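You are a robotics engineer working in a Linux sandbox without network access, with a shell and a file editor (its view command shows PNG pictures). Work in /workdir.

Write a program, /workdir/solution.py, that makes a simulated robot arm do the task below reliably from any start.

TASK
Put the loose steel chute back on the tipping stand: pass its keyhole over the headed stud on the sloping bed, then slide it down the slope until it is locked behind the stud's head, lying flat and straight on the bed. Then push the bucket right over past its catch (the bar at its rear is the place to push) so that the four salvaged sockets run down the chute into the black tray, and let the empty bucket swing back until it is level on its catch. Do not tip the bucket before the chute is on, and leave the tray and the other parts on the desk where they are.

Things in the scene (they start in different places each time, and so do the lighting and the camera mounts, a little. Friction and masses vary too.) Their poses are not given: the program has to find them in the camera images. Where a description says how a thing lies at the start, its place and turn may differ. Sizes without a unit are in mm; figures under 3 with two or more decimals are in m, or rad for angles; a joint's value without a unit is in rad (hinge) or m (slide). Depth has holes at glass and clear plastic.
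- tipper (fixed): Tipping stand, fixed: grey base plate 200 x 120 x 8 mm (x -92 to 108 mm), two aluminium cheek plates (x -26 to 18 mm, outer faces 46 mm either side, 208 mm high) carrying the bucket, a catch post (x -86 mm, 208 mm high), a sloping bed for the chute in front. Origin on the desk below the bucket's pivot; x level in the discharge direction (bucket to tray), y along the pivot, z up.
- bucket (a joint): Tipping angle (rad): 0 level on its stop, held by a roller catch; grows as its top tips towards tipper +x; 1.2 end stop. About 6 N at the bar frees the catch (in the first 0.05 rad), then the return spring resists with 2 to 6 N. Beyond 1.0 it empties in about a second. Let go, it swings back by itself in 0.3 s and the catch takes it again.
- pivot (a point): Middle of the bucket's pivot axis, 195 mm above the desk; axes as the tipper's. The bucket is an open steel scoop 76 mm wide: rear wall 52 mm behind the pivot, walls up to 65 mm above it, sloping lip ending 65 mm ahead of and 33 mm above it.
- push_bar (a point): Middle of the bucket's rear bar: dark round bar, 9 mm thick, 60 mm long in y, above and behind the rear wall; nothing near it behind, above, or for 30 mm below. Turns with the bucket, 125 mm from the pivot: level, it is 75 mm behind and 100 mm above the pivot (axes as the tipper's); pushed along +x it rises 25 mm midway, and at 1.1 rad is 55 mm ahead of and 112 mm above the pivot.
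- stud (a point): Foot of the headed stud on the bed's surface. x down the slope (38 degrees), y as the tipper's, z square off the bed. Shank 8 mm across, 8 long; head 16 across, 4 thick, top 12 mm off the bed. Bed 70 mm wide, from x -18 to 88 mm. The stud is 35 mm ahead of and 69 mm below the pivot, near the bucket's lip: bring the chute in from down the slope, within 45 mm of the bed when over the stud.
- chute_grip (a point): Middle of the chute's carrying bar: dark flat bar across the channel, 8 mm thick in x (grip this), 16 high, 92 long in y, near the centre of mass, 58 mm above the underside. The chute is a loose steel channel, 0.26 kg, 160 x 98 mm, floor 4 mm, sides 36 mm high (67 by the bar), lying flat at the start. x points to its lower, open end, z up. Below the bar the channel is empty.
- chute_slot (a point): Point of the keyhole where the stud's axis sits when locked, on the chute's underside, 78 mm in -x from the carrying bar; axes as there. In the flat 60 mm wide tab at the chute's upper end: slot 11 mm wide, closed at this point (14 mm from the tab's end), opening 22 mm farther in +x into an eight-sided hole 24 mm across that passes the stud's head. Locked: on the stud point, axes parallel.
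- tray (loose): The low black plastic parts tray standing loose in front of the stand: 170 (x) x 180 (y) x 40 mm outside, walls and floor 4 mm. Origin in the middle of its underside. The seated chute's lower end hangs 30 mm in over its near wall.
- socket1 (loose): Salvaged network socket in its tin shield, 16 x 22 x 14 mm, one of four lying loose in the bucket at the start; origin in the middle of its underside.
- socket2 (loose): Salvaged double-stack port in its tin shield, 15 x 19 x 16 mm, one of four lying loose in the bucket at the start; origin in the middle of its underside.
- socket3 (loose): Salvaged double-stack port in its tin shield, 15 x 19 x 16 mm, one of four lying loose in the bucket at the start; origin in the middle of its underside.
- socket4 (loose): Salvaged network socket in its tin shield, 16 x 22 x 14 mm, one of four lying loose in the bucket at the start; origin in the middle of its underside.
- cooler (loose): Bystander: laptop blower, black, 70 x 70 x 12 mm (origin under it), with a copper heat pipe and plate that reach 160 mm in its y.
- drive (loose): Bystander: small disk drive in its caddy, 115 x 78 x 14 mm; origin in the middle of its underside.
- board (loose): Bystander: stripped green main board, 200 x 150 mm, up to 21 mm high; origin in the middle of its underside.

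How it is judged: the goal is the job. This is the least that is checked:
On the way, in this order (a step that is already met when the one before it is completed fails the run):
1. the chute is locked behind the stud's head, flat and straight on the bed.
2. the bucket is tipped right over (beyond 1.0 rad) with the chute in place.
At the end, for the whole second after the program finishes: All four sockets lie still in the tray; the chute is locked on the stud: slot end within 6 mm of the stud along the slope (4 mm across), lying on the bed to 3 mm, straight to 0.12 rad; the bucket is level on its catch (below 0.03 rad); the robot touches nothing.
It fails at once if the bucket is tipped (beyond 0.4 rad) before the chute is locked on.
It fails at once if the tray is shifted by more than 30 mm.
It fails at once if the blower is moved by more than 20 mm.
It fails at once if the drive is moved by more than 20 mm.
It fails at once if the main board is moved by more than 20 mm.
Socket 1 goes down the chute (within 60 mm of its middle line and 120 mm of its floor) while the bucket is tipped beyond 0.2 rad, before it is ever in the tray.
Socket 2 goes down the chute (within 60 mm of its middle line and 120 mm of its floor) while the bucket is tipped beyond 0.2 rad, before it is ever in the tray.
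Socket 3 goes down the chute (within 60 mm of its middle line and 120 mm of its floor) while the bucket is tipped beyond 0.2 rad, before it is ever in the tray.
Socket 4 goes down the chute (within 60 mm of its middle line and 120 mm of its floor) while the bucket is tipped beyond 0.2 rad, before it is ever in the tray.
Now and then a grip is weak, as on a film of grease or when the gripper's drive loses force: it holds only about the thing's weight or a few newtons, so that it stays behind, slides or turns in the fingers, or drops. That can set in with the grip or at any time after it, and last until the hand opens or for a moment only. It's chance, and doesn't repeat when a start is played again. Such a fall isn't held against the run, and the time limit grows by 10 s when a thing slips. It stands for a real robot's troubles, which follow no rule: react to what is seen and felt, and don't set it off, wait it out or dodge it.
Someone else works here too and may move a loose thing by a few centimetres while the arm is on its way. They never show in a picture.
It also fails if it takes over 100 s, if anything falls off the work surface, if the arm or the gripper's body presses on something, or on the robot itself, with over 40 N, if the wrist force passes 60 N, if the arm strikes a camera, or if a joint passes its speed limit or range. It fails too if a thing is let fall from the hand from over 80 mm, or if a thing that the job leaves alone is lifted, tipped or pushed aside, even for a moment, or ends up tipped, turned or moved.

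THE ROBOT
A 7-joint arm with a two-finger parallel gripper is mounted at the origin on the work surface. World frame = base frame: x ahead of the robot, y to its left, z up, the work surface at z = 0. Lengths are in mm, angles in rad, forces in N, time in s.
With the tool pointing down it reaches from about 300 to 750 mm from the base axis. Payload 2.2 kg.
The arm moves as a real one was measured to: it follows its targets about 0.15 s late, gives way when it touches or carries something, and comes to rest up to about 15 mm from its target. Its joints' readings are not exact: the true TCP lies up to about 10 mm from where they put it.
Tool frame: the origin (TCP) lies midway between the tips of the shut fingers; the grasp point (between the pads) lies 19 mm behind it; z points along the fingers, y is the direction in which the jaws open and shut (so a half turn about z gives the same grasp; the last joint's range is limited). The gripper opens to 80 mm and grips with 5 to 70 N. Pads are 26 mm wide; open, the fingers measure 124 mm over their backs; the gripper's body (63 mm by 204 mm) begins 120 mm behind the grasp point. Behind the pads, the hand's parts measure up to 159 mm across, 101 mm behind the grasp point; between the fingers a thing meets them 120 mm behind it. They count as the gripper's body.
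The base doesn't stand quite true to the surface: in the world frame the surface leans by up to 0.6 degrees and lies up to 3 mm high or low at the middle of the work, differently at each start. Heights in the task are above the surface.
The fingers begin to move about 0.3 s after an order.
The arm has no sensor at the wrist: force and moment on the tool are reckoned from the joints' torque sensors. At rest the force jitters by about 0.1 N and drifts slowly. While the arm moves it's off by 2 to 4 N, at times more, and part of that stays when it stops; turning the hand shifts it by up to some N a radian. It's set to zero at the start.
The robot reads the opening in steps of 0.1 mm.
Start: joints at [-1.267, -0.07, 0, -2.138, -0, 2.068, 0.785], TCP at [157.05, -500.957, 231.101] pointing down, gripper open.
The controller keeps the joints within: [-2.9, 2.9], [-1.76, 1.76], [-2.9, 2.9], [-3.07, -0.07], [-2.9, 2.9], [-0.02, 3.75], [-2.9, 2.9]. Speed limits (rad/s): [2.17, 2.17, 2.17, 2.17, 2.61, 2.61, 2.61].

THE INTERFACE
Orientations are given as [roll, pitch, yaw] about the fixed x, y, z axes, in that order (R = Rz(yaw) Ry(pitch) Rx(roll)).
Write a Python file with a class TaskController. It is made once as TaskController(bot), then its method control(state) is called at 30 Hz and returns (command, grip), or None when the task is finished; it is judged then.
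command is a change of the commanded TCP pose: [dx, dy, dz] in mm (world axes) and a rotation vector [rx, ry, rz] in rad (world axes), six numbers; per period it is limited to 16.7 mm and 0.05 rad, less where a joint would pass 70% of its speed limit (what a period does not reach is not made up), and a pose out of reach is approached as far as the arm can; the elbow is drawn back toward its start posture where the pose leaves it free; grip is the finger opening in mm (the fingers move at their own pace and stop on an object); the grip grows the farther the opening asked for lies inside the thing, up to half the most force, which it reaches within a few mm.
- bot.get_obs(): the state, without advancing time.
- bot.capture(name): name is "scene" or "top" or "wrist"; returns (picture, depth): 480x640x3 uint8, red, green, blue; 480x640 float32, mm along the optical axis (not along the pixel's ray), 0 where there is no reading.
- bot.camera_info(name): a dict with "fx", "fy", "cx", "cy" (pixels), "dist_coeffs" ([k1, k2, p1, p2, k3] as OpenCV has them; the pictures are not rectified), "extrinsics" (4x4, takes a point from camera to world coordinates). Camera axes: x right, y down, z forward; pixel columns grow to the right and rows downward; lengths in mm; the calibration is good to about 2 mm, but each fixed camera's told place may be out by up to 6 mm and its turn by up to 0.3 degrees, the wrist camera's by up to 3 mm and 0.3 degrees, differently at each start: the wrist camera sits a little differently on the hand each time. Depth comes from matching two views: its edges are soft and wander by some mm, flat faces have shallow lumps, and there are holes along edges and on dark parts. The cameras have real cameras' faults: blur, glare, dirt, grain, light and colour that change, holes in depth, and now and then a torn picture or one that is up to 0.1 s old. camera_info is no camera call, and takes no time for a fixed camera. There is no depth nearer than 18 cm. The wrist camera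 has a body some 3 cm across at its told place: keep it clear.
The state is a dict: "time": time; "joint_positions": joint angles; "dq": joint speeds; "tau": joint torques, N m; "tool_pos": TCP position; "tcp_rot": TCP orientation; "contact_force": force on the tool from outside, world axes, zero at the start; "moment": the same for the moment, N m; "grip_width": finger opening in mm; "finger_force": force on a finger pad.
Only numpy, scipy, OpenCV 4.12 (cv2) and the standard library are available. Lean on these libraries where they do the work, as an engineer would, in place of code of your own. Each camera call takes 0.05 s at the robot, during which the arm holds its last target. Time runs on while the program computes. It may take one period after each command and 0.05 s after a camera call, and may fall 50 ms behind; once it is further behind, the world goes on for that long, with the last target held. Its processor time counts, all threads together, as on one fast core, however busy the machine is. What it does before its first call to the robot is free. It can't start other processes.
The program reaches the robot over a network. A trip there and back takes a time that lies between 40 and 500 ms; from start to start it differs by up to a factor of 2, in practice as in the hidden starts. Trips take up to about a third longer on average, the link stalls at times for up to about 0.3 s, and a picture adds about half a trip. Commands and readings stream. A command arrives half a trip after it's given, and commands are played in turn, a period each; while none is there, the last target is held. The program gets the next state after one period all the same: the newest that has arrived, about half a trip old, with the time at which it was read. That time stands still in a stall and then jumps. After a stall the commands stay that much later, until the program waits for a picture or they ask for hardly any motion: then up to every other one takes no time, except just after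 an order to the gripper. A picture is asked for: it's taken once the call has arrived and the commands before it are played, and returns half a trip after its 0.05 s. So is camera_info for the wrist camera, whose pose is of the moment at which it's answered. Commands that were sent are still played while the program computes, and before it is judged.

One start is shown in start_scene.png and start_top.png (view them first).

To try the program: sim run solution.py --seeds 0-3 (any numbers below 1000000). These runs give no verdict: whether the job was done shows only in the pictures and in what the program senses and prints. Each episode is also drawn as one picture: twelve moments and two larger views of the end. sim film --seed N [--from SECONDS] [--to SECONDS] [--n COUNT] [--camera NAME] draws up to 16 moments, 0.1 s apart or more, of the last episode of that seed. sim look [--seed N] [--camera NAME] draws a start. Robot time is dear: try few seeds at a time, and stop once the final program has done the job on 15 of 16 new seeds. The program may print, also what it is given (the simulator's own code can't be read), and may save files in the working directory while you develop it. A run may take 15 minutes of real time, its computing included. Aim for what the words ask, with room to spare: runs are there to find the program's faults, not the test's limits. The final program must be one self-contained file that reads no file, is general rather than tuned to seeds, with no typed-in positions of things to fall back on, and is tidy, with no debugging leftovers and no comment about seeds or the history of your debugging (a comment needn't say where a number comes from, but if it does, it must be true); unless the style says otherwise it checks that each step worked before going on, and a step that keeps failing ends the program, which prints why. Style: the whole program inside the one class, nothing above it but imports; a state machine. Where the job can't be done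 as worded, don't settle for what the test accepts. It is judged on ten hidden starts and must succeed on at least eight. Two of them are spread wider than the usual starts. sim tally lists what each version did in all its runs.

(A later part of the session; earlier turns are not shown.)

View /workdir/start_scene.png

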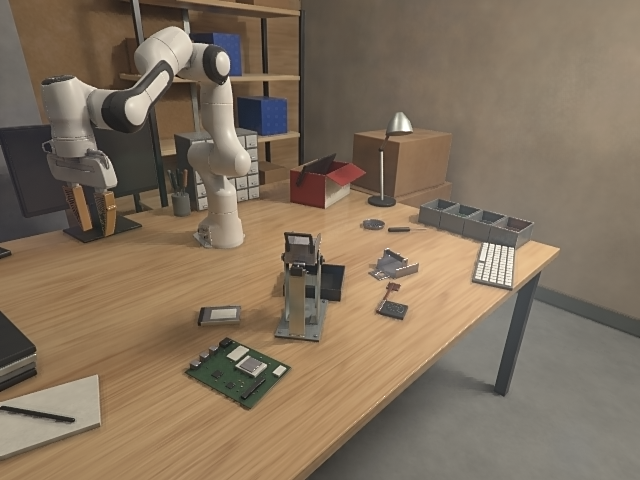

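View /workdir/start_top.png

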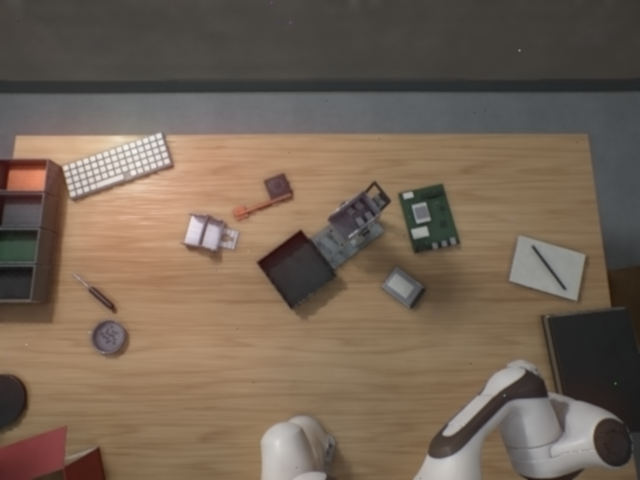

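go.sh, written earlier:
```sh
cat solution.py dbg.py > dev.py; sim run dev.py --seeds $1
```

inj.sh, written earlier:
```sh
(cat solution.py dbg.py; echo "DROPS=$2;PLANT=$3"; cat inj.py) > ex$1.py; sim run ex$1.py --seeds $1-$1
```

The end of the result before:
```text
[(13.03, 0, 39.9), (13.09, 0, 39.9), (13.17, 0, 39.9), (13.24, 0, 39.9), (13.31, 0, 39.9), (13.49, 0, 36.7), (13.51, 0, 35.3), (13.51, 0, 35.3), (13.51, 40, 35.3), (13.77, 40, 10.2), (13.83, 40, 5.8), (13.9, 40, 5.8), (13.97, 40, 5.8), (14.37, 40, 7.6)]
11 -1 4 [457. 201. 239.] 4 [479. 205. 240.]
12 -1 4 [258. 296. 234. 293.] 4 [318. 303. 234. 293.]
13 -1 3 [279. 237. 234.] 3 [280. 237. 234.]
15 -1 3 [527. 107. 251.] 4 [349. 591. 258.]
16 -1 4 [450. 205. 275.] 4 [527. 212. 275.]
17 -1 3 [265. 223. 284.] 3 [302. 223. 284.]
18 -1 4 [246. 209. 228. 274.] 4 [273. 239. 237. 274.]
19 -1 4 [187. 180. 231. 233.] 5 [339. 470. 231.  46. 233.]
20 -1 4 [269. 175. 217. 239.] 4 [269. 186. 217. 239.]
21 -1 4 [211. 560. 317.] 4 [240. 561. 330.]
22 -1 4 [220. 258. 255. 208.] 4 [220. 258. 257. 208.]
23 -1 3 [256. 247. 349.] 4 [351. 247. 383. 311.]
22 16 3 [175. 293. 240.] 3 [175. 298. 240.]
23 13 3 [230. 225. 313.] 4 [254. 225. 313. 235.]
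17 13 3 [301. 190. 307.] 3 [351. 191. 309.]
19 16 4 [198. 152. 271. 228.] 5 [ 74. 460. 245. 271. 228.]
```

```bash
cd /workdir && wc solution.py && sed -n 1,420p solution.py
```

```bash
cd /workdir && sed -n 421,1000p solution.py
```

```bash
cd /workdir && cat dbg.py go.sh inj.sh inj.py; sim tally
```

```text
  942  5707 47630 solution.py
"""Hang the chute on the tipping stand, then tip the bucket's sockets down it into the tray."""
from collections import Counter, deque
from contextlib import suppress
from itertools import product
from types import SimpleNamespace

import cv2
import numpy as np
from numpy.linalg import inv, norm
from scipy import ndimage
from scipy.optimize import differential_evolution
from scipy.spatial.transform import Rotation


class TaskController:
    """A state machine. Each state is a generator that yields once a period and returns the next state.

    Poses are 4x4 matrices, in mm. The bed's frame is the stud point, the bucket's is the pivot,
    and the chute's lies on its underside below the carrying bar.
    """

    RATE = 30
    SLOPE = np.radians(38)
    STUD = (35, 0, 126)             # in the tipper's frame
    PIVOT = (0, 0, 195)
    PUSH_BAR = (-75, 0, 100)        # in the bucket's frame
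    SLOT_X, HOLE_X = -78, -56       # in the chute's frame
    GRIP_Z = 33                     # height of the finger tips over the chute's underside
    CARRY_Z = 74                    # height of the chute's underside on its way, above the tray's walls
    OPENING = 40
    HOVER = (38, 28)                # slot point's x and z in the bed's frame while the stud is measured
    OVER_HOLE = SLOT_X - HOLE_X     # slot point's x there with the hole over the stud
    FLOAT_Z = 1.7                   # its z there while it slides
    BUCKET_POST = (-75, 150)        # finger tips' x and z from the pivot while the bucket is measured
    TIPPED = 1.16
    TRAY = (220, 0, 0)              # middle of the tray's open part, in the tipper's frame

    class Dropped(Exception):
        """The chute has left the fingers."""

    class Blocked(Exception):
        """The hand has run into something."""

    class GiveUp(Exception):
        """The job cannot go on."""

    def __init__(self, bot):
        self.bot = bot
        self.models = {"chute": self.chute_model(), "bed": self.bed_model(), "stud": self.stud_model(),
                       "bucket": self.bucket_model()}
        self.hand = self.frame(rx=np.pi, rz=-np.pi / 2)     # jaws along x, camera on the -y side
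        self.lenses = {}
        for name in ("top", "wrist"):
            info = bot.camera_info(name)
            self.add_lens(name, info)
        self.history = deque(maxlen=60)
        self.read(bot.get_obs())
        self.mount = inv(self.tcp) @ info["extrinsics"]
        self.target = self.tcp.copy()       # the pose commanded so far
        self.bias = np.zeros(6)             # what the command must add for the arm to arrive
        self.grip = 80
        self.holding = self.tipped = self.desk_clear = False
        self.lean = self.lead = 0
        self.setbacks = Counter()
        self.stand = self.bed = self.chute = self.held = self.home = self.bucket = self.stray = self.view = None
        self.state = "survey"
        self.machine = self.run()

    def control(self, state):
        self.read(state)
        before = self.target
        if next(self.machine, "finished") == "finished":
            return None
        return self.gap(self.target, before), self.grip

    def read(self, state):
        self.obs = state
        self.tcp = self.frame(*state["tool_pos"], *state["tcp_rot"])
        if not self.history or state["time"] > self.history[-1][0]:
            self.history.append((state["time"], self.tcp))

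    def run(self):
        try:
            while self.state != "done":
                try:
                    self.state = yield from getattr(self, self.state)()
                except self.Dropped:
                    self.holding = False
                    self.state = self.retry("the chute slipped out of the fingers", "back_off", 4)
                except self.Blocked:
                    resume = "lift" if self.holding else "back_off" if self.bucket is None else "face_bucket"
                    self.state = self.retry("the hand ran into something", resume)
            print("Done: the chute is locked on, the bucket is empty and level.")
        except self.GiveUp as reason:
            print(f"Stopped in state '{self.state}': {reason}.")

    def retry(self, reason, state, limit=3):
        """Counts a setback and names the state to go on in; too many of a kind end the program."""
        self.setbacks[reason] += 1
        if self.setbacks[reason] > limit:
            raise self.GiveUp(f"{reason}, {limit + 1} times")
        print(f"{self.obs['time']:.1f} s: {reason}; going to '{state}'.")
        return state

    # ---------------------------------------------------------------- poses

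    @staticmethod
    def frame(x=0, y=0, z=0, rx=0, ry=0, rz=0):
        pose = np.eye(4)
        pose[:3, :3] = Rotation.from_euler("xyz", [rx, ry, rz]).as_matrix()
        pose[:3, 3] = x, y, z
        return pose

    @staticmethod
    def gap(goal, pose):
        """The shift and the rotation vector, in world axes, that take pose to goal."""
        turn = Rotation.from_matrix(goal[:3, :3] @ pose[:3, :3].T).as_rotvec()
        return np.r_[goal[:3, 3] - pose[:3, 3], turn]

    @staticmethod
    def shifted(pose, step):
        moved = pose.copy()
        moved[:3, 3] += step[:3]
        moved[:3, :3] = Rotation.from_rotvec(step[3:]).as_matrix() @ pose[:3, :3]
        return moved

    @staticmethod
    def apply(pose, points):
        return np.asarray(points) @ pose[:3, :3].T + pose[:3, 3]

    @staticmethod
    def heading(pose):
        return np.arctan2(pose[1, 0], pose[0, 0])

    # ---------------------------------------------------------------- part models
    # solid: points on faces seen from above; free: points in the air just beside those faces;
    # edges: points on outlines, each with the outline's direction.

    @staticmethod
    def patch(xs, ys, z):
        return np.array([(x, y, z) for x in xs for y in ys], float)

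    @staticmethod
    def circle(x, y, radius, z, count):
        angle = (np.arange(count + 1) + 0.5) * 2 * np.pi / count
        return np.c_[x + radius * np.cos(angle), y + radius * np.sin(angle), np.full(count + 1, z)]

    @staticmethod
    def model(solid, free, outlines):
        edges, along = [], []
        for outline in outlines:
            corners = np.array(outline, float)
            for a, b in zip(corners, corners[1:]):
                count = max(1, round(norm(b - a) / 7))
                edges += [a + (b - a) * (i + 0.5) / count for i in range(count)]
                along += [(b - a) / norm(b - a)] * count
        return SimpleNamespace(solid=np.vstack(solid), free=np.vstack(free),
                               edges=np.array(edges), along=np.array(along))

    def chute_model(self):
        patch, span = self.patch, np.linspace
        wall = [-38, -29, -20, 20, 31, 42, 53, 64]
        solid = [patch([-34, -22, 22, 35, 48, 62], span(-34, 34, 5), 4),
                 patch(span(-87, -48, 5), [-25, -18, 18, 25], 4), patch([-87], [-9, 0, 9], 4),
                 patch([0], span(-42, 42, 22), 66), patch(wall, [-47.5, 47.5], 36)]
        free = [patch([-11, 11], span(-36, 36, 8), 66), patch([-6, 0, 6], [-57, 57], 66),
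                patch(wall[::2], [-55, 55], 36), patch(span(-88, -50, 5), [-34, 34], 4),
                patch([-96], span(-24, 24, 5), 4), patch([72], span(-36, 36, 6), 4),
                self.circle(self.HOLE_X, 0, 7, 4, 6)[1:], patch([-76, -71], [0], 4)]
        outlines = [[(68, -46, 4), (68, 46, 4)], [(-92, -30, 4), (-92, 30, 4)],
                    [(-82, -5.5, 4), (-82, 5.5, 4)], [(-44, -5, 4), (-44, 5, 4)]]
        for s in (-1, 1):
            outlines += [[(-92, 30 * s, 4), (-42, 30 * s, 4), (-42, 46 * s, 4)],
                         [(x, y * s, 4) for x, y in
                          ((-82, 5.5), (-67.5, 5.5), (-61, 12), (-51, 12), (-44, 5))],
                         [(4 * s, -46, 66), (4 * s, 46, 66)],
                         [(-12, 46 * s, 67), (-12, 49 * s, 67), (12, 49 * s, 67), (12, 46 * s, 67)]]
            outlines += [[(a, y * s, 36), (b, y * s, 36)] for a, b in ((-42, -16), (16, 68)) for y in (46, 49)]
        return self.model(solid, free, outlines)

    def stud_model(self):
        solid = [self.circle(0, 0, 5.5, 12, 12)[1:], self.circle(0, 0, 2.5, 12, 6)[1:]]
        return self.model(solid, [self.circle(0, 0, 10, 12, 16)[1:]], [self.circle(0, 0, 8, 12, 24)])

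    def bed_model(self):
        patch, span, stud = self.patch, np.linspace, self.stud_model()
        solid = [stud.solid, patch(span(-14, 31, 5), [-30, -20, 20, 30], 0),
                 patch([17, 31], [-10, 0, 10], 0), patch(span(42, 83, 6), [-30.5, 30.5], 0)]
        free = [stud.free, patch(span(5, 83, 8), [-40, 40], 0), patch(span(46, 83, 4), [-20, 20], 0),
                patch([41], span(-18, 18, 5), 0)]
        outlines = [self.circle(0, 0, 8, 12, 24), [(36, -26, 0), (36, 26, 0)]]
        for s in (-1, 1):
            outlines += [[(-18, 35 * s, 0), (88, 35 * s, 0), (88, 26 * s, 0), (36, 26 * s, 0)],
                         self.circle(28, 26 * s, 4, 0, 8)]
        return self.model(solid, free, outlines)

    def bucket_model(self):
        patch, span = self.patch, np.linspace
        across = span(-27, 27, 5)
        solid = [patch([-42, -28, -14, 0, 12], across, 10), patch([-75], span(-27, 27, 16), 104)]
        solid += [patch([x], across, 10 + (x - 20) * 23 / 45) for x in (26, 37, 48, 58)]
        free = [patch([-86, -64], span(-16, 16, 6), 100), patch([-75], [-42, 42], 100),
                patch(span(-45, 10, 5), [-46, 46], 65), patch([-43], across, 65), patch([72], across, 33)]
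        outlines = [[(15, -38, 65), (-52, -38, 65), (-52, 38, 65), (15, 38, 65)], [(65, -38, 33), (65, 38, 33)],
                    [(15, -35, 65), (-49, -35, 65), (-49, 35, 65), (15, 35, 65)],
                    [(-79.5, -28, 100), (-79.5, 28, 100)], [(-70.5, -22, 100), (-70.5, 22, 100)]]
        return self.model(solid, free, outlines)

    # ---------------------------------------------------------------- seeing

    def add_lens(self, name, info):
        matrix = np.array([[info["fx"], 0, info["cx"]], [0, info["fy"], info["cy"]], [0, 0, 1]])
        maps = cv2.initUndistortRectifyMap(matrix, np.array(info["dist_coeffs"]), None, matrix,
                                           (640, 480), cv2.CV_32FC1)
        columns, rows = np.meshgrid(np.arange(640), np.arange(480))
        rays = np.dstack([columns, rows, np.ones_like(rows)]) @ inv(matrix).T
        self.lenses[name] = SimpleNamespace(matrix=matrix, maps=maps, rays=rays)

    def make_view(self, name, picture, depth, pose, opening):
        """Rectified depth (NaN where unknown) and a contrast-normalised tensor of the colour edges."""
        lens = self.lenses[name]
        depth = cv2.remap(depth, *lens.maps, cv2.INTER_NEAREST)
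        depth = cv2.medianBlur(depth, 3)
        depth[depth == 0] = np.nan
        colour = np.sqrt(cv2.remap(picture, *lens.maps, cv2.INTER_LINEAR).astype(np.float32))
        colour = cv2.GaussianBlur(colour, (0, 0), 1.0)
        gx, gy = (cv2.Sobel(colour, -1, *order, scale=1 / 8) for order in ((1, 0), (0, 1)))
        total = np.ones((1, 3), np.float32)
        xx, xy, yy = (cv2.transform(a * b, total) for a, b in ((gx, gx), (gx, gy), (gy, gy)))
        scale = 1 / (cv2.dilate(xx + yy, np.ones((5, 5))) + 0.02)
        tensor = cv2.merge([xx * scale, xy * scale, yy * scale])
        if name == "wrist":
            hidden = np.zeros(depth.shape, np.uint8)
            for side in (-1, 1):
                finger = [(x, side * (opening / 2 + y), z) for x in (-15, 15)
                          for y, z in ((-3, 1), (2, 1), (42, -85), (42, -125), (-3, -125))]
                pixels = self.apply(inv(self.mount), finger) @ lens.matrix.T
                cv2.fillConvexPoly(hidden, cv2.convexHull((pixels[:, :2] / pixels[:, 2:]).astype(np.int32)), 1)
            depth[hidden > 0], tensor[hidden > 0] = np.nan, np.nan
        return SimpleNamespace(depth=depth, tensor=tensor, shade=colour.mean(axis=2), pose=pose, lens=lens,
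                               project=lens.matrix @ inv(pose)[:3])

    def cloud(self, view):
        return self.apply(view.pose, view.lens.rays * view.depth[..., None])

    @staticmethod
    def evidence(view, model, poses, slack, use_edges=True):
        """For each pose and each model point, how well the view agrees: up to 1, NaN if it cannot tell."""
        matrices = (view.project @ poses).astype(np.float32)

        def pixels(points):
            p = matrices[:, :, :3] @ points.T.astype(np.float32) + matrices[:, :, 3:]
            return p[:, 0] / p[:, 2], p[:, 1] / p[:, 2], p[:, 2]

        def behind(u, v, z):
            return (cv2.remap(view.depth, u, v, cv2.INTER_NEAREST, borderValue=np.nan) - z) / slack

        r = behind(*pixels(model.solid))
        solid = np.where(r < -4, np.nan, 1 / (1 + r * r) - np.clip(r / 4 - 0.4, 0, 0.5))
        r = behind(*pixels(model.free))
        free = np.where(r < -4, np.nan, np.clip(r - 0.5, -0.5, 1))
        if not use_edges:
            return solid, free
        u, v, z = pixels(model.edges)
        du, dv, _ = pixels(model.edges + model.along)
        du, dv = du - u, dv - v
        xx, xy, yy = cv2.split(cv2.remap(view.tensor, u, v, cv2.INTER_LINEAR))
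        edge = (xx * dv * dv - 2 * xy * du * dv + yy * du * du) / (du * du + dv * dv + 1e-6)
        return solid, free, np.where(behind(u, v, z) < -3, np.nan, edge)

    def agreement(self, view, model, poses, slack, use_edges=True, least=0.35):
        """Mean evidence per kind of model point, over those that show but at least a share of them all."""
        return np.array([np.nansum(part, axis=1) / np.maximum(np.isfinite(part).sum(axis=1), least * part.shape[1])
                         for part in self.evidence(view, model, poses, slack, use_edges)])

    def fit(self, view, name, guess, shift, turn=0, slack=2.0, least=0.35):
        """Best pose of a part within +-shift along and +-turn about its own axes from the guess."""
        model = self.models[name]
        limits = np.r_[np.broadcast_to(shift, 3), np.broadcast_to(turn, 3)]
        loose = limits > 0

        def poses(values):
            steps = np.zeros((values.shape[1], 6))
            steps[:, loose] = values.T
            local = np.tile(np.eye(4), (len(steps), 1, 1))
            local[:, :3, :3] = Rotation.from_rotvec(steps[:, 3:]).as_matrix()
            local[:, :3, 3] = steps[:, :3]
            return guess @ local

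        best = differential_evolution(
            lambda values: -self.agreement(view, model, poses(values), slack, least=least).sum(axis=0),
            np.c_[-limits, limits][loose], x0=np.zeros(loose.sum()), popsize=20, maxiter=70, tol=0.002,
            mutation=(0.4, 0.9), recombination=0.9, vectorized=True, updating="deferred", polish=False)
        pose = poses(best.x[:, None])
        return SimpleNamespace(pose=pose[0], score=-best.fun,
                               agreement=self.agreement(view, model, pose, slack, least=least)[:, 0])

    @staticmethod
    def blobs(points, mask, bridge=3):
        """The points of each patch of a mask, bridging holes in the depth by so many pixels from each side."""
        labels, count = ndimage.label(ndimage.binary_dilation(mask, iterations=bridge))
        return [points[mask][labels[mask] == i + 1] for i in range(count)]

    @staticmethod
    def long_axis(blob):
        """A blob's middle, and the direction and length of its longest extent on the desk."""
        middle = blob[:, :2].mean(axis=0)
        axis = np.linalg.svd(blob[:, :2] - middle, full_matrices=False)[2][0]
        return middle, axis, np.ptp(blob[:, :2] @ axis)

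    def spot_stand(self, view):
        """The tipper's rough pose from above: the bucket is the tall blob, and highest at its rear."""
        points = self.cloud(view)
        x, y, z = points.transpose(2, 0, 1)
        tall = (x > 330) & (x < 900) & (abs(y) < 500) & (z > 170) & (z < 320)
        blobs = [b for b in self.blobs(points, tall) if len(b) > 300 and self.long_axis(b)[2] < 230]
        if not blobs:
            return None
        blob = max(blobs, key=len)
        middle, axis, _ = self.long_axis(blob)
        rear = blob[blob[:, 2] > np.percentile(blob[:, 2], 90), :2].mean(axis=0)
        axis *= np.sign(axis @ (middle - rear))
        return self.frame(*(middle + 10 * axis), rz=np.arctan2(axis[1], axis[0]))

    def spot_chute(self, view):
        """The chute's rough pose from above, where little but its carrying bar stands out from the desk.

        Which end is which is left to the wrist camera; the stand's direction is assumed.
        """
        points = self.cloud(view)
        x, y, z = points.transpose(2, 0, 1)
        reach = np.hypot(x, y)
        desk = np.nanmedian(z[(x > 200) & (reach < 800)])
        bars = []
        for blob in self.blobs(points, z > desk + 36) + self.blobs(points, z > desk + 36, 6):
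            middle, axis, length = self.long_axis(blob)
            if 70 < length < 135 and 45 < np.percentile(blob[:, 2], 90) - desk < 85 \
                    and middle[0] > 150 and 280 < norm(middle) < 850 and len(blob) > 40:
                bars.append((abs(length - 98), middle, np.array([axis[1], -axis[0]])))
        if not bars:
            return None
        _, middle, axis = min(bars, key=lambda bar: bar[0])
        axis *= np.sign(axis @ self.stand[:2, 0])
        return self.frame(*middle, rz=np.arctan2(axis[1], axis[0]))

    def chute_guesses(self, view, tilted, count):
        """Likely poses of the chute: its carrying bar is tried on every thin ridge in the depth picture."""
        points = self.cloud(view)
        depth = np.nan_to_num(view.depth)
        size = 2 * round(16 * view.lens.matrix[0, 0] / (view.pose[2, 3] - 60)) + 1
        ridge = cv2.morphologyEx(depth, cv2.MORPH_CLOSE, np.ones((size, size))) - view.depth > 32
        points = points[ridge]
        reach = norm(points[:, :2], axis=1)
        x, y, _ = self.apply(inv(self.stand), points).T
        on_stand = (x > -130) & (x < 112) & (abs(y) < 75)
        points = points[(points[:, 2] > 42) & (points[:, 2] < (170 if tilted else 85)) & ~on_stand
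                        & (points[:, 0] > 150) & (reach > 280) & (reach < 850)]
        _, first = np.unique(np.round(points / 7), axis=0, return_index=True)
        points = points[first]
        if not len(points):
            return []
        rolls, pitches = ([-0.4, 0, 0.4], np.arange(-3, 4) * 0.24) if tilted else ([0], [0])
        angles = list(product(rolls, pitches, np.radians(np.arange(0, 360, 10))))
        turns = Rotation.from_euler("xyz", angles).as_matrix()
        full = self.models["chute"]
        sparse = SimpleNamespace(solid=full.solid[::3], free=full.free[::3]) if tilted else full
        ranked = []
        for point in points:
            poses = np.tile(np.eye(4), (len(turns), 1, 1))
            poses[:, :3, :3], poses[:, :3, 3] = turns, point - 66 * turns[:, :, 2]
            scores = self.agreement(view, sparse, poses, 7.0, False, 0.85).sum(axis=0)
            ranked.append((scores.max(), poses[scores.argmax()]))
        guesses = []
        for _, pose in sorted(ranked, key=lambda entry: -entry[0]):
            if len(guesses) < count and all(norm(pose[:3, 3] - g[:3, 3]) > 30 for g in guesses):
                guesses.append(pose)
        return guesses

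    def search_chute(self, view, tilted):
        turn = (0.3, 0.25, 0.15) if tilted else (0.03, 0.03, 0.15)
        fits = [self.fit(view, "chute", guess @ self.frame(rz=flip), 15, turn, least=0.7)
                for guess in self.chute_guesses(view, tilted, 3 if tilted else 2) for flip in (0, np.pi)]
        return max(fits, key=lambda fit: fit.score, default=None)

    def look(self, name="wrist"):
        picture, depth = self.bot.capture(name)
        self.read(self.bot.get_obs())
        pose = self.tcp @ self.mount if name == "wrist" else self.bot.camera_info(name)["extrinsics"]
        self.view = self.make_view(name, picture, depth, pose, self.obs["grip_width"])
        return self.view

    @staticmethod
    def trusted(fit, least=(0.5, 0.7, 0.35)):
        return fit is not None and bool(np.all(fit.agreement > least))

    def see_held_chute(self):
        """Measures the chute's pose, and with it how the chute sits in the hand."""
        for _ in range(2):
            view = self.look()
            fit = self.fit(view, "chute", self.tcp @ self.held, (5, 6, 6), 0.06)
            if fit.score < 2.25:
                wide = self.fit(view, "chute", self.tcp @ self.held, (20, 30, 25), (0.5, 0.3, 0.15), 4.0)
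                fit = max(fit, self.fit(view, "chute", wide.pose, 5, 0.06), key=lambda fit: fit.score)
            if self.trusted(fit):
                self.chute, self.held = fit.pose, inv(self.tcp) @ fit.pose
                return True
        return False

    def see_stud(self, view, name="stud"):
        """Renews the bed's place, as the arm's readings are out by a different amount in each posture."""
        fit = self.fit(view, name, self.bed, (7, 7, 3.5) if name == "stud" else 10)
        seen = self.trusted(fit, (0.7, 0.6, 0.2))
        if seen:
            self.bed = fit.pose
        return seen

    def areas(self, view):
        """Each pixel's area in mm2 on a face square to the camera."""
        return (view.depth / view.lens.matrix[0, 0]) ** 2
```

```text
    def bucket_load(self, view, pose):
        """The area in mm2 of whatever stands up from the bucket's floor."""
        x, y, z = self.apply(inv(pose), self.cloud(view)).transpose(2, 0, 1)
        z = z - 10 - np.maximum(x - 20, 0) * 23 / 45
        return self.areas(view)[(x > -42) & (x < 55) & (abs(y) < 28) & (z > 8) & (z < 35)].sum()

    def count_sockets(self, view, shadowed):
        """Counts the socket-high lumps on the tray's floor, touching ones by their area.

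        Lumps as dark as the floor may be sockets in a wall's shadow or part of the wall; they count if asked.
        """
        points = self.cloud(view)
        x, y, z = self.apply(inv(self.stand), points).transpose(2, 0, 1)
        u, v, _ = self.apply(inv(self.chute), points).transpose(2, 0, 1)
        floor = (abs(x - self.TRAY[0]) < 50) & (abs(y) < 60)
        z = z - np.median(z[floor])
        tray = (abs(x - 205) < 100) & (abs(y) < 105) & ~((u < 72) & (abs(v) < 55) & (z > 26))
        light = shadowed | ndimage.binary_closing(view.shade > np.median(view.shade[floor]) + 0.3, iterations=3)
        labels, count = ndimage.label(ndimage.binary_opening(tray & light & (z > 9) & (z < 25), np.ones((6, 6))))
        areas = ndimage.sum_labels(self.areas(view), labels, np.arange(count) + 1)
        self.lumps = labels > 0, areas
        return int(np.ceil((areas - 115) / 290).sum())

    def find_stray(self, view, near):
        """The pose for gripping a socket that lies free on the desk, the one nearest to a place; or None."""
        points = self.cloud(view)
        desk = points[::8, ::8].reshape(-1, 3)
        desk = desk[abs(desk[:, 2] - np.nanmedian(desk[:, 2])) < 5]
        slopes = np.linalg.lstsq(np.c_[desk[:, :2], np.ones(len(desk))], desk[:, 2], rcond=None)[0]
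        points[..., 2] -= points[..., :2] @ slopes[:2] + slopes[2]
        standing = ndimage.binary_opening(points[..., 2] > 4, iterations=2)
        grips = []
        for blob in self.blobs(points, standing):
            if len(blob) < 80 or self.long_axis(blob)[2] > 36:
                continue
            top = np.percentile(blob[:, 2], 80)
            middle, sides, angle = cv2.minAreaRect(blob[blob[:, 2] > 0.75 * top, :2].astype(np.float32))
            x, y, _ = self.apply(inv(self.stand), (*middle, 0)) - self.TRAY
            in_tray = -105 < x < 70 and abs(y) < 90
            if in_tray or not (12 < top < 24 and 11 < min(sides) < 21 and max(sides) < 27):
                continue
            for quarter in range(4):
                pose = self.frame(*middle, slopes @ (*middle, 1), rz=np.radians(angle + 90 * quarter))
                x, y, z = self.apply(inv(pose), points[standing]).T
                swept = (abs(x) > 16) & (abs(x) < 32 + 0.45 * z) & (abs(y) < 19)
                if swept.sum() < 15 and pose[:3, 0] @ self.stand[:3, :3] @ (1, 0.5, 0) > 0:
                    grips.append((norm(pose[:2, 3] - near[:2]) + sides[quarter % 2], pose))
        return min(grips, key=lambda grip: grip[0])[1] if grips else None

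    def firmly_held(self, slid, turned):
        """Whether the chute still sits in the fingers as it was taken, to within so many mm and rad."""
        change = self.gap(inv(self.held), self.over(np.eye(4), self.GRIP_Z))
        return change[2] < slid and abs(change[1]) < 20 and norm(change[3:]) < turned

    def seating(self):
        """Where the chute's slot point lies in the bed's frame, and how the chute is turned there."""
        slot = inv(self.bed) @ self.chute @ self.frame(self.SLOT_X)
        return slot[:3, 3], Rotation.from_matrix(slot[:3, :3]).as_rotvec()

    def on_bed(self):
        (x, y, z), turn = self.seating()
        return x < 100 and abs(y) < 50 and -25 < z < 60 and norm(turn) < 0.55

    def threaded(self):
        (x, y, z), _ = self.seating()
        return -29 < x < 5 and abs(y) < 8 and z < 7

    def locked(self, lift=2.5):
        (x, y, z), turn = self.seating()
        return abs(x) < 3 and abs(y) < 3 and abs(z) < lift and norm(turn[:2]) < 0.06 and abs(turn[2]) < 0.07

    # ---------------------------------------------------------------- moving

    def tick(self):
        yield
        if self.holding:
            if self.obs["grip_width"] < 2.3:
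                raise self.Dropped
            self.chute = self.tcp @ self.held

    def pause(self, seconds):
        for _ in range(round(seconds * self.RATE)):
            yield from self.tick()

    def rest(self):
        """Waits until the commands sent have been played and the arm is still."""
        self.bot.camera_info("wrist")
        start = self.bot.get_obs()["time"]
        for _ in range(2 * self.RATE):
            yield from self.tick()
            now = self.obs["time"]
            earlier = [pose for time, pose in self.history if start <= time <= now - 0.12]
            if earlier and norm(self.tcp[:3, 3] - earlier[-1][:3, 3]) < 0.4:
                return

    def travel(self, *goals, speed=250, spin=1.0, limit=30):
        """One smooth move through the goals, with rounded corners; stops if the hand meets something."""
        knots = [self.target] + [self.shifted(goal, self.bias) for goal in goals]
        steps = [self.gap(b, a) for a, b in zip(knots, knots[1:])]
        spans = np.array([max(norm(s[:3]) / speed, norm(s[3:]) / spin, 0.1) for s in steps])
        ramp = min(0.5, spans.min())
        ends = np.cumsum(spans)
        times = np.arange(1, np.ceil((ends[-1] + ramp) * self.RATE) + 1) / self.RATE
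        for time in times:
            window = time - np.linspace(0, ramp, 30)[:, None]
            shares = np.clip((window - ends + spans) / spans, 0, 1).mean(axis=0)
            pose = knots[0]
            for share, step in zip(shares, steps):
                pose = self.shifted(pose, share * step)
            self.target = pose
            yield from self.tick()
            if norm(self.obs["contact_force"]) > limit:
                yield from self.relax()
                raise self.Blocked

    def relax(self):
        """Stops pressing: the target is taken back to where the arm is."""
        self.bias = np.zeros(6)
        yield from self.travel(self.tcp, speed=300, limit=np.inf)
        yield from self.rest()

    def go(self, *goals, **pace):
        """A long move. Small errors are left; a stretch that the joints' limits cut off is made up."""
        self.bias = np.zeros(6)
        yield from self.travel(*goals, **pace)
        yield from self.rest()
        error = self.gap(self.target, self.tcp)
        if (norm(error[:3]) > 16 or norm(error[3:]) > 0.07) and norm(self.obs["contact_force"]) < 12:
            self.target = self.tcp
            yield from self.travel(goals[-1], speed=100, spin=0.4)
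            yield from self.rest()

    def nudge(self, *goals, speed=60):
        """A short move by just the difference between the goal and where the arm really is."""
        self.bias = self.gap(self.target, self.tcp)
        yield from self.travel(*goals, speed=speed, spin=0.4)
        yield from self.rest()

    def reach(self, goal, tolerance, tries):
        for _ in range(tries):
            error = self.gap(goal, self.tcp)
            if norm(error[:3]) < tolerance and norm(error[3:]) < tolerance / 80:
                return
            yield from self.nudge(goal)

    def set_grip(self, opening):
        """Orders the fingers and waits until they have moved and stand again."""
        self.grip = opening
        start = last = self.obs
        for _ in range(round(2.5 * self.RATE)):
            yield from self.tick()
            if self.obs["time"] - last["time"] > 0.12:
                width = self.obs["grip_width"]
                if abs(width - last["grip_width"]) < 0.3 and abs(width - start["grip_width"]) > 2:
                    return
                last = self.obs

    def over(self, pose, height):
        """The hand's pose square above a part's origin."""
        return pose @ self.frame(z=height) @ self.hand

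    def placing(self, x, z):
        """The hand's pose that puts the held chute's slot point at (x, 0, z) of the bed's frame."""
        return self.bed @ self.frame(x - self.SLOT_X, 0, z) @ inv(self.held)

    def off_bed(self):
        """The hand's pose with the held chute raised square off the bed, clear of the stud."""
        rise = max(self.HOVER[1] - self.seating()[0][2], 0) * self.bed[:3, 2]
        return self.frame(*rise) @ self.tcp

    def over_tray(self):
        return self.stand @ self.frame(230, 0, self.CARRY_Z + 10) @ inv(self.held)

    def level(self, pose, z):
        return self.frame(pose[0, 3], pose[1, 3], z, rz=self.heading(pose))

    def raised(self, pose, height):
        return self.shifted(pose, [0, 0, height, 0, 0, 0])

    def above_bucket(self, x, z):
        """The hand's pose with its tips at (x, 0, z) from the pivot and its camera ahead of them."""
        return self.bucket @ self.frame(x, 0, z, rx=np.pi + self.lean)

    def above_desk(self, x, y):
        """The hand's pose for looking down at the desk ahead of (x, y) of the tipper's frame."""
        pose = self.stand @ self.frame(x, y, 335, rx=np.pi)
        pose[:2, 3] *= max(1, 370 / norm(pose[:2, 3]))
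        return pose

    def behind_bar(self, angle, back=0, up=0):
        """The hand's pose with the flat side of the shut fingers against the bar of the bucket at an angle.

        The tips lead at first, so that the bar cannot slip off them while the catch holds.
        """
        x, _, z = self.apply(self.frame(ry=angle), self.PUSH_BAR)
        pitch = self.lead * (1 - angle / self.TIPPED) * max(0, 1 - up / 60)
        return (self.bucket @ self.frame(x - back, 0, z + up, ry=-pitch)
                @ self.frame(rx=np.pi + self.lean) @ self.frame(-17.5, 0, 23 - 3 * angle))

    def stretch(self, pose):
        """The distance from the arm's shoulder to its wrist with the hand at a pose; 719 is full stretch."""
        span = self.apply(pose, (0, 0, -312)) - (0, 0, 333)
        return np.hypot(span @ pose[:3, 2], norm(np.cross(span, pose[:3, 2])) - 88)

    def choose_attitude(self):
        """Leans the hand sideways towards the base, and lets the tips lead less, as far as reach demands."""
        side = np.sign(self.bucket[:2, 3] @ self.bucket[:2, 1])
        options = []
        for self.lean, self.lead in product(side * np.linspace(0, 0.5, 6), np.linspace(0, 0.3, 7)):
            stretch = max(self.stretch(self.behind_bar(0, 18, up)) for up in (0, 45))
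            options.append((max(stretch - 675, 0) / 50 + abs(self.lean) - 2 * self.lead, self.lean, self.lead))
        _, self.lean, self.lead = min(options)

    # ---------------------------------------------------------------- states

    def survey(self):
        """Finds the stand and the chute roughly, from above, and goes to face the bed."""
        yield from self.tick()
        view = self.look("top")
        self.stand = self.spot_stand(view)
        if self.stand is None:
            return self.retry("the stand is not seen from above", "survey", 6)
        self.chute = self.spot_chute(view)
        if self.chute is None:
            return self.retry("the chute is not seen from above", "survey", 6)
        self.bed = self.stand @ self.frame(*self.STUD, ry=self.SLOPE)
        post = self.over(self.bed @ self.frame(95), 140)
        self.grip = self.OPENING
        yield from self.go(self.frame(350, -400, 380, np.pi, 0, -0.7),
                           self.over(self.stand @ self.frame(150), 370), post, speed=330, spin=0.7)
        return "measure_bed"

    def measure_bed(self):
        view = self.look()
        rough = self.fit(view, "bed", self.bed, 35, (0.2, 0.03, 0.2), 3.0)
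        fit = self.fit(view, "bed", rough.pose, 4, 0.03)
        if not self.trusted(fit):
            aside = self.frame(np.random.uniform(70, 120), np.random.uniform(-15, 45))
            yield from self.go(self.over(self.bed @ aside, 150))
            return self.retry("the bed is not recognised", "measure_bed", 4)
        self.bed = fit.pose
        self.stand = self.bed @ inv(self.frame(*self.STUD, ry=self.SLOPE))
        yield from self.go(self.over(self.chute, 170), speed=330, spin=0.7)
        return "find_chute"

    def find_chute(self):
        """Looks for the chute below the hand, lying flat or, after a fall, aslant."""
        view = self.look()
        fit = self.search_chute(view, tilted=False)
        if not self.trusted(fit):
            fit = self.search_chute(view, tilted=True)
        if not self.trusted(fit):
            return self.retry("the chute is not recognised below the hand", "look_around", 4)
        self.chute = fit.pose
        yield from self.go(self.over(self.chute, 100), speed=150)
        return "grasp"

    def look_around(self):
        """Goes higher, a little to one side, and over the chute if the top camera sees it."""
        spot = self.spot_chute(self.look("top"))
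        if spot is None:
            spot = self.chute @ self.frame(np.random.uniform(0, 50), np.random.uniform(-50, 70))
        yield from self.go(self.lookout(spot, 260))
        return "find_chute"

    def lookout(self, pose, height):
        """An upright pose of the hand above a place, clear of the bucket."""
        x, y, _ = self.apply(inv(self.stand), pose[:3, 3])
        if abs(y) < 150:
            x = max(x, 170)
        return self.over(self.stand @ self.frame(x, y), height)

    def grasp(self):
        """Takes a last look from just above the bar, then goes down around it and shuts the fingers."""
        view = self.look()
        fit = self.fit(view, "chute", self.chute, 8, 0.08)
        if not self.trusted(fit):
            return self.retry("the chute is not where it was", "back_off")
        self.chute = fit.pose
        if self.on_bed() and self.see_stud(view) and self.locked():
            return "face_bucket"
        goal = self.over(self.chute, self.GRIP_Z)
        yield from self.nudge(goal, speed=100)
        yield from self.reach(goal, 2.5, tries=2)
        if not self.trusted(self.fit(self.look(), "chute", self.chute, 7, 0.06)):
            return self.retry("the chute is not where it was", "back_off")
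        yield from self.set_grip(0)
        if not 3 < self.obs["grip_width"] < 10:
            yield from self.set_grip(self.OPENING)
            return self.retry("the fingers did not shut on the bar", "back_off")
        self.held = inv(self.over(np.eye(4), self.GRIP_Z))
        self.holding = True
        if self.home is None:
            self.home = self.level(self.chute, self.chute[2, 3])
        return "lift"

    def back_off(self):
        """Draws the empty hand straight back and looks down on where the chute should be."""
        self.grip = self.OPENING
        yield from self.rest()
        yield from self.go(self.tcp @ self.frame(z=-60), self.lookout(self.chute, 210))
        return "find_chute"

    def lift(self):
        """Lifts the chute clear of what it lies on and checks that it came along."""
        self.chute = self.tcp @ self.held
        if self.threaded():
            return "slide"
        if self.on_bed():
            yield from self.go(self.off_bed(), self.placing(*self.HOVER), speed=100)
            return "aim"
        height = max(self.CARRY_Z, self.chute[2, 3] + 50)
        yield from self.go(self.raised(self.tcp, 40), self.level(self.chute, height) @ inv(self.held), speed=150)
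        if not (self.see_held_chute() and self.firmly_held(6, 0.12)):
            return self.retry("the chute has shifted in the fingers", "put_down")
        return "carry"

    def put_down(self):
        """Stands the chute where it was first found, to take hold of it afresh."""
        self.chute = self.tcp @ self.held
        way = [self.off_bed(), self.placing(65, 50), self.over_tray()] if self.on_bed() else []
        yield from self.go(*way, self.raised(self.home, self.CARRY_Z) @ inv(self.held), speed=200, spin=0.7)
        self.see_held_chute()
        with suppress(self.Blocked):
            yield from self.travel(self.home @ inv(self.held), speed=80)
            yield from self.rest()
        self.holding, self.chute = False, self.home
        yield from self.set_grip(self.OPENING)
        return "back_off"

    def carry(self):
        """Over the tray, where the chute is tilted, and up the slope to just short of the stud."""
        ahead = self.apply(inv(self.stand), self.chute[:3, 3])[0]
        way = [self.shifted(self.tcp, np.r_[(230 - ahead) * self.stand[:3, 0], 0, 0, 0])] if ahead < 200 else []
        yield from self.go(*way, self.over_tray(), self.placing(65, 50), self.placing(*self.HOVER),
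                           speed=200, spin=0.6)
        return "aim"

    def aim(self):
        """Measures the chute and the bed in one picture and brings the keyhole over the stud."""
        if not (self.see_held_chute() and self.firmly_held(15, 0.4)):
            return self.retry("the chute has shifted in the fingers", "put_down")
        if not self.see_stud(self.view, "bed"):
            yield from self.nudge(self.placing(self.HOVER[0] + np.random.uniform(0, 25), self.HOVER[1]))
            return self.retry("the stud is not recognised", "aim", 4)
        yield from self.nudge(self.placing(-5, 27), self.placing(self.OVER_HOLE, 23), speed=70)
        return "thread"

    def thread(self):
        """Lowers the hole over the stud's head in short steps, centring it on the way."""
        if not (self.see_held_chute() and self.firmly_held(15, 0.4)):
            return self.retry("the chute has shifted in the fingers", "put_down")
        stalls = 0
        for _ in range(11):
            (x, y, z), turn = self.seating()
            if z < 3.5 or stalls == 2:
                break
            off = np.hypot(x - self.OVER_HOLE, y)
            if z < 11.3:
                goal = max(z - 7, 0.5)
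            elif (z < 13.5 and off < 3.5) or (z < 19 and off < 2 and norm(turn) < 0.04):
                goal = z - 5
            else:
                goal = max(z - 4, 14.5)
            yield from self.nudge(self.placing(self.OVER_HOLE, goal), speed=35)
            stalls += goal < 11 and z - self.seating()[0][2] < 1
        if self.see_held_chute() and self.see_stud(self.view) and self.threaded():
            return "slide"
        yield from self.go(self.off_bed(), self.placing(*self.HOVER), speed=70)
        return self.retry("the keyhole did not go over the stud", "aim", 4)

    def slide(self):
        """Draws the chute down the slope until the slot's end meets the stud.

        The tab floats midway between the bed and the stud's head, as it would stick on either. It goes
        in steps and is centred before the slot's mouth, where the shank would jam off-centre.
        """
        centrings = 0
        for _ in range(9):
            (x, y, z), _ = self.seating()
            if x > -1.5:
                break
            askew = (-17 < x < -8 and abs(y) > 1.4) or (x < -8 and z > 3.5)
            centrings = centrings + 1 if askew and centrings < 2 else 0
            goal = min(x, -13) if centrings else x + 8 if x < -8 else 1.5
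            yield from self.nudge(self.placing(goal, self.FLOAT_Z), speed=35)
            if norm(self.gap(self.target, self.tcp)[:3]) > 22:
                break
        if self.see_held_chute() and self.see_stud(self.view) and self.locked(lift=4.5):
            return "release"
        yield from self.relax()
        return self.retry("the chute did not slide home", "lift", 4)

    def release(self):
        """Lets go, and checks from above that the chute lies locked on its own."""
        self.holding = False
        yield from self.set_grip(self.OPENING)
        yield from self.go(self.over(self.chute, 100), speed=150)
        for _ in range(2):
            view = self.look()
            fit = self.fit(view, "chute", self.chute, 8, 0.08)
            if self.trusted(fit) and self.see_stud(view):
                self.chute = fit.pose
                if self.locked():
                    return "face_bucket"
        return self.retry("the chute does not lie locked", "grasp")

    def face_bucket(self):
        """Goes over the bucket with the fingers shut and measures where it is, while it is level."""
        way = []
        if self.bucket is None:
            self.bucket = self.stand @ self.frame(*self.PIVOT)
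            self.choose_attitude()
            # The hand is stood upright before it is turned; both at once would swing the elbow far out.
            way = [self.over(self.chute, 170), self.over(self.stand @ self.frame(70), 355)]
        self.grip = 0
        yield from self.go(*way, self.above_bucket(*self.BUCKET_POST), speed=280, spin=0.8)
        view = self.look()
        rough = self.fit(view, "bucket", self.bucket, 20, (0.04, 0.03, 0.06), 3.0)
        fit = self.fit(view, "bucket", rough.pose, 4, 0.02)
        if not self.trusted(fit):
            return self.retry("the bucket is not recognised", "face_bucket")
        self.bucket = fit.pose
        return "approach_bar"

    def approach_bar(self):
        yield from self.go(self.behind_bar(0, 18, 45), self.behind_bar(0, 16), speed=130, spin=0.6)
        yield from self.reach(self.behind_bar(0, 8), 3, tries=1)
        return "free_catch"

    def free_catch(self):
        """Leans on the bar ever harder until the catch lets go, and the arm springs forward.

        The catch sticks, and takes 30 to 45 N. If it holds beyond that, it is unloaded and tried again.
        """
        reason = "the catch did not let go"
        most = min(42 + 2 * self.setbacks[reason], 48)
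        start, idle = self.target, self.obs["contact_force"]
        forward, contact = self.bucket[:3, 0], self.behind_bar(0)
        direction = forward + 0.9 * self.lead * self.bucket[:3, 2]
        pushed = 0
        for _ in range(round(4.3 * self.RATE)):
            force = norm(self.obs["contact_force"] - idle)
            pushed = min(pushed + np.clip(2 * (most - force), -50, 45) / self.RATE, 125)
            self.target = self.shifted(start, np.r_[pushed * direction, 0, 0, 0])
            yield from self.tick()
            if self.gap(self.tcp, contact)[:3] @ forward > 20:
                return "tip"
        yield from self.travel(self.behind_bar(0, 8), speed=180, limit=np.inf)
        yield from self.rest()
        if self.obs["finger_force"] > 0.5:
            yield from self.nudge(self.behind_bar(0, 8))
        return self.retry(reason, "free_catch", 6)

    def tip(self):
        """Follows the bar's arc to near the end stop, waits for the sockets, and lifts the fingers off the bar."""
        arc = [self.behind_bar(angle) for angle in np.linspace(0, self.TIPPED, 9)]
        ahead = [pose for pose in arc[:-1] if self.gap(pose, self.target)[:3] @ self.bucket[:3, 0] > 5]
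        yield from self.travel(*ahead, arc[-1], speed=35, limit=50)
        yield from self.rest()
        if self.obs["finger_force"] > 0.5:
            yield from self.reach(arc[-1], 3, tries=2)
            yield from self.pause(1.5)
            short = self.gap(arc[-1], self.tcp)[:3] @ self.bucket[:3, 0]
            self.tipped |= bool(short < 8 and self.obs["finger_force"] > 0.5)
        yield from self.go(self.behind_bar(self.TIPPED, 0, 80), self.above_bucket(*self.BUCKET_POST), speed=250)
        return "check_bucket"

    def check_bucket(self):
        yield from self.tick()
        view = self.look()
        fit = self.fit(view, "bucket", self.bucket, 5, (0, 0.25, 0))
        if not self.trusted(fit):
            return self.retry("the bucket is not recognised", "check_bucket", 6)
        if not self.tipped:
            return self.retry("the bucket did not go right over", "approach_bar")
        if self.bucket_load(view, fit.pose) > 120:
            return self.retry("a socket has stayed in the bucket", "approach_bar", 2)
        if self.gap(fit.pose, self.bucket)[3:] @ self.bucket[:3, 1] > 0.025:
            return self.retry("the catch has not taken the bucket", "approach_bar", 2)
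        return "check_tray"

    def check_tray(self):
        """Checks that the chute has stayed in place and that all the sockets lie in the tray."""
        yield from self.go(self.above_desk(160, 0), speed=280, spin=0.7)
        view = self.look()
        fit = self.fit(view, "chute", self.chute, 25, (0.05, 0.05, 0.15), 3.0)
        if not self.trusted(fit):
            return self.retry("the chute is not seen in its place", "check_tray", 2)
        self.stand = self.frame(*(fit.pose - self.chute)[:3, 3]) @ self.stand
        self.chute = fit.pose
        if self.count_sockets(view, shadowed=self.desk_clear) >= 4:
            return "done"
        return self.retry("not all the sockets are seen in the tray", "seek_stray")

    def seek_stray(self):
        """Searches the desk around and beyond the tray for a socket that has bounced out."""
        for place in ((160, 0), (380, 0), (520, 0), (280, 40), (40, 0)):
            if self.obs["time"] > 88:
                raise self.GiveUp("no time is left to look for the missing socket")
            if place != (160, 0):
                yield from self.go(self.above_desk(*place), speed=280, spin=0.7)
            self.stray = self.find_stray(self.look(), self.apply(self.stand, self.TRAY))
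            if self.stray is not None:
                return "fetch_stray"
        self.desk_clear = True
        return self.retry("no socket is seen on the desk either", "check_tray", 1)

    def fetch_stray(self):
        """Picks the socket up from the desk and lays it in the tray."""
        self.grip = self.OPENING
        yield from self.go(self.over(self.stray, 335), self.over(self.stray, 100), speed=280, spin=0.8)
        socket = self.find_stray(self.look(), self.stray[:3, 3])
        if socket is not None:
            yield from self.nudge(self.over(socket, 30), speed=110)
            yield from self.reach(self.over(socket, 5), 2, tries=2)
            yield from self.set_grip(0)
            tray = self.frame(*self.apply(self.stand, self.TRAY), rz=self.heading(socket))
            yield from self.go(self.over(socket, 90), self.over(tray, 90), self.over(tray, 35), speed=200)
            yield from self.set_grip(30)
        yield from self.travel(self.raised(self.tcp, 200))
        return "check_tray"
```

```text

import pickle,os,time as _t
np.set_printoptions(precision=1,suppress=True,linewidth=200)
_B=TaskController
class _Bot:
    def __init__(s,b): s.b=b; s.shots=[]
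    def get_obs(s): return s.b.get_obs()
    def camera_info(s,n): return s.b.camera_info(n)
    def capture(s,n):
        r=s.b.capture(n); s.shots.append(dict(name=n,im=r[0],d=r[1],fits=[])); return r
class TaskController(_B):
    def __init__(s,bot):
        s.log=[]; s.last=None; s.out=[]; super().__init__(_Bot(bot))
    def p(s,*a): s.out.append('%.1f '%s.obs['time']+' '.join(map(str,a)))
    def retry(s,r,st,*a,**k): s.p('RETRY',r); return super().retry(r,st,*a,**k)
    def control(s,st):
        try: r=super().control(st)
        except Exception:
            import traceback; print(traceback.format_exc()); r=None
        s.log.append((dict(st),s.target,s.state,s.grip))
        if s.state!=s.last: s.p('==',s.state); s.last=s.state
        if r is None:
            n='/workdir/d/r%03d'%len([f for f in os.listdir('/workdir/d') if f[0]=='r' and f.endswith('pk')])
            pickle.dump((s.log,s.bot.shots,s.mount,{k:(v.matrix,v.maps) for k,v in s.lenses.items()}),open(n+'.pk','wb')); open(n+'.txt','w').write('\n'.join(s.out)+'\n'); print(n,'end %.1f'%st['time'])
        return r
    def look(s,name='wrist'):
        v=super().look(name); s.bot.shots[-1].update(pose=v.pose,obs=s.obs,stand=s.stand,bed=s.bed,state=s.state); s.p('look',len(s.bot.shots)-1); return v
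    def fit(s,view,name,guess,*a,**k):
        f=super().fit(view,name,guess,*a,**k); s.bot.shots[-1]['fits'].append((name,f.pose,f.score)); d=inv(guess)@f.pose
        s.p('   fit',name,d[:3,3],Rotation.from_matrix(d[:3,:3]).as_rotvec()*1e3,(f.agreement*100).round().astype(int)); return f
    def seating(s):
        r=super().seating(); s.p('   seating',r[0],r[1]*1e3); return r
    def travel(s,*g,**k):
        s.goal=g[-1]; yield from super().travel(*g,**k)
    def rest(s):
        t=s.obs['time']; yield from super().rest()
        e=s.gap(s.tcp,s.goal);R=s.goal[:3,:3]
        s.p(' rest %.1f'%(s.obs['time']-t),'err(tool)',e[:3]@R,e[3:]@R*1e3,'F',s.obs['contact_force']@R,'w %.1f ff %.1f'%(s.obs['grip_width'],s.obs['finger_force']),'q',s.obs['joint_positions'])
    def bucket_load(s,*a):
        r=super().bucket_load(*a); s.p('   load',r); return r
    def count_sockets(s,*a,**k):
        r=super().count_sockets(*a,**k); s.p('   sockets',r,s.lumps[1]); return r
    def tip(s):
        s.p('   catch peak',max(norm(l[0]['contact_force']) for l in s.log[-30:]),'lean',s.lean,s.lead); return (yield from super().tip())
cat solution.py dbg.py > dev.py; sim run dev.py --seeds $1
(cat solution.py dbg.py; echo "DROPS=$2;PLANT=$3"; cat inj.py) > ex$1.py; sim run ex$1.py --seeds $1-$1
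_C=TaskController
class TaskController(_C):
    did=False;n=0;k=0
    def control(s,st):
        r=super().control(st)
        if r is None: return r
        if s.k<len(DROPS):
            state,delay,w=DROPS[s.k]
            if s.n or s.machine.gi_yieldfrom is not None and s.state==state: s.n+=1
            if s.n==delay: s.p('INJECT')
            if delay<=s.n<delay+9: return r[0],w
            if s.n>=delay+9: s.k+=1;s.n=0
        return r
    def check_tray(s):
        r=yield from super().check_tray()
        if r=='done' and PLANT and not s.did:
            s.did=True;P=s.cloud(s.view);l,n=ndimage.label(s.lumps[0]);L=[P[l==i+1] for i in range(n) if 120<s.lumps[1][i]<380]
            M=[s.apply(inv(s.stand),np.nanmean(b,0)) for b in L];b=L[np.argmax([min([285-m[0],85-abs(m[1])]+[norm(m-o)-10 for o in M if o is not m]) for m in M])];m,sd,a=cv2.minAreaRect(b[:,:2].astype('f4'))
            a=np.radians(a);a+=np.round((s.heading(s.stand)-a)/(np.pi/2))*np.pi/2
            T=s.frame(*m,np.median(b[:,2])-14,rz=a);s.grip=30
            yield from s.go(s.over(T,300),s.over(T,60));yield from s.reach(s.over(T,30),1.5,3);yield from s.reach(s.over(T,5),2,2);yield from s.set_grip(0)
            U=s.stand@s.frame(480,20,rz=.5);yield from s.go(s.over(T,90),s.over(U,90),s.over(U,22));yield from s.set_grip(30);yield from s.go(s.over(U,300));s.grip=0
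            s.p('PLANTED');return 'check_tray'
        return r
versions 1-7: 18 runs
version 8, ex.py: 1 runs, on seeds 4; peak wrist force 28 N, highest fall 1 mm, largest shift of a thing to be left alone 0 mm
version 9, dev.py: 3 runs, on seeds 3-5; peak wrist force 47 N, highest fall 81 mm, largest shift of a thing to be left alone 0 mm
version 10, ex.py: 1 runs, on seeds 4; peak wrist force 42 N, highest fall 125 mm, largest shift of a thing to be left alone 0 mm
version 11, dev.py: 4 runs, on seeds 6-9; peak wrist force 43 N, highest fall 87 mm, largest shift of a thing to be left alone 0 mm
version 12, ex.py: 2 runs, on seeds 7-8; peak wrist force 28 N, highest fall 57 mm, largest shift of a thing to be left alone 0 mm
version 13, ex.py: 2 runs, on seeds 8-9; peak wrist force 30 N, highest fall 78 mm, largest shift of a thing to be left alone 0 mm
version 14, dev.py: 1 runs, on seeds 8; peak wrist force 32 N, highest fall 71 mm, largest shift of a thing to be left alone 0 mm
version 15, ex10.py: 1 runs, on seeds 10; peak wrist force 29 N, highest fall 71 mm, largest shift of a thing to be left alone 0 mm
version 16, ex11.py: 1 runs, on seeds 11; peak wrist force 41 N, highest fall 65 mm, largest shift of a thing to be left alone 0 mm
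version 17, ex12.py: 1 runs, on seeds 12; peak wrist force 34 N, highest fall 92 mm, largest shift of a thing to be left alone 0 mm
version 18, ex13.py: 1 runs, on seeds 13; peak wrist force 31 N, highest fall 66 mm, largest shift of a thing to be left alone 0 mm
version 19, ex14.py: 1 runs, on seeds 14; peak wrist force 40 N, highest fall 90 mm, largest shift of a thing to be left alone 0 mm
The program as it stands hasn't run.
```

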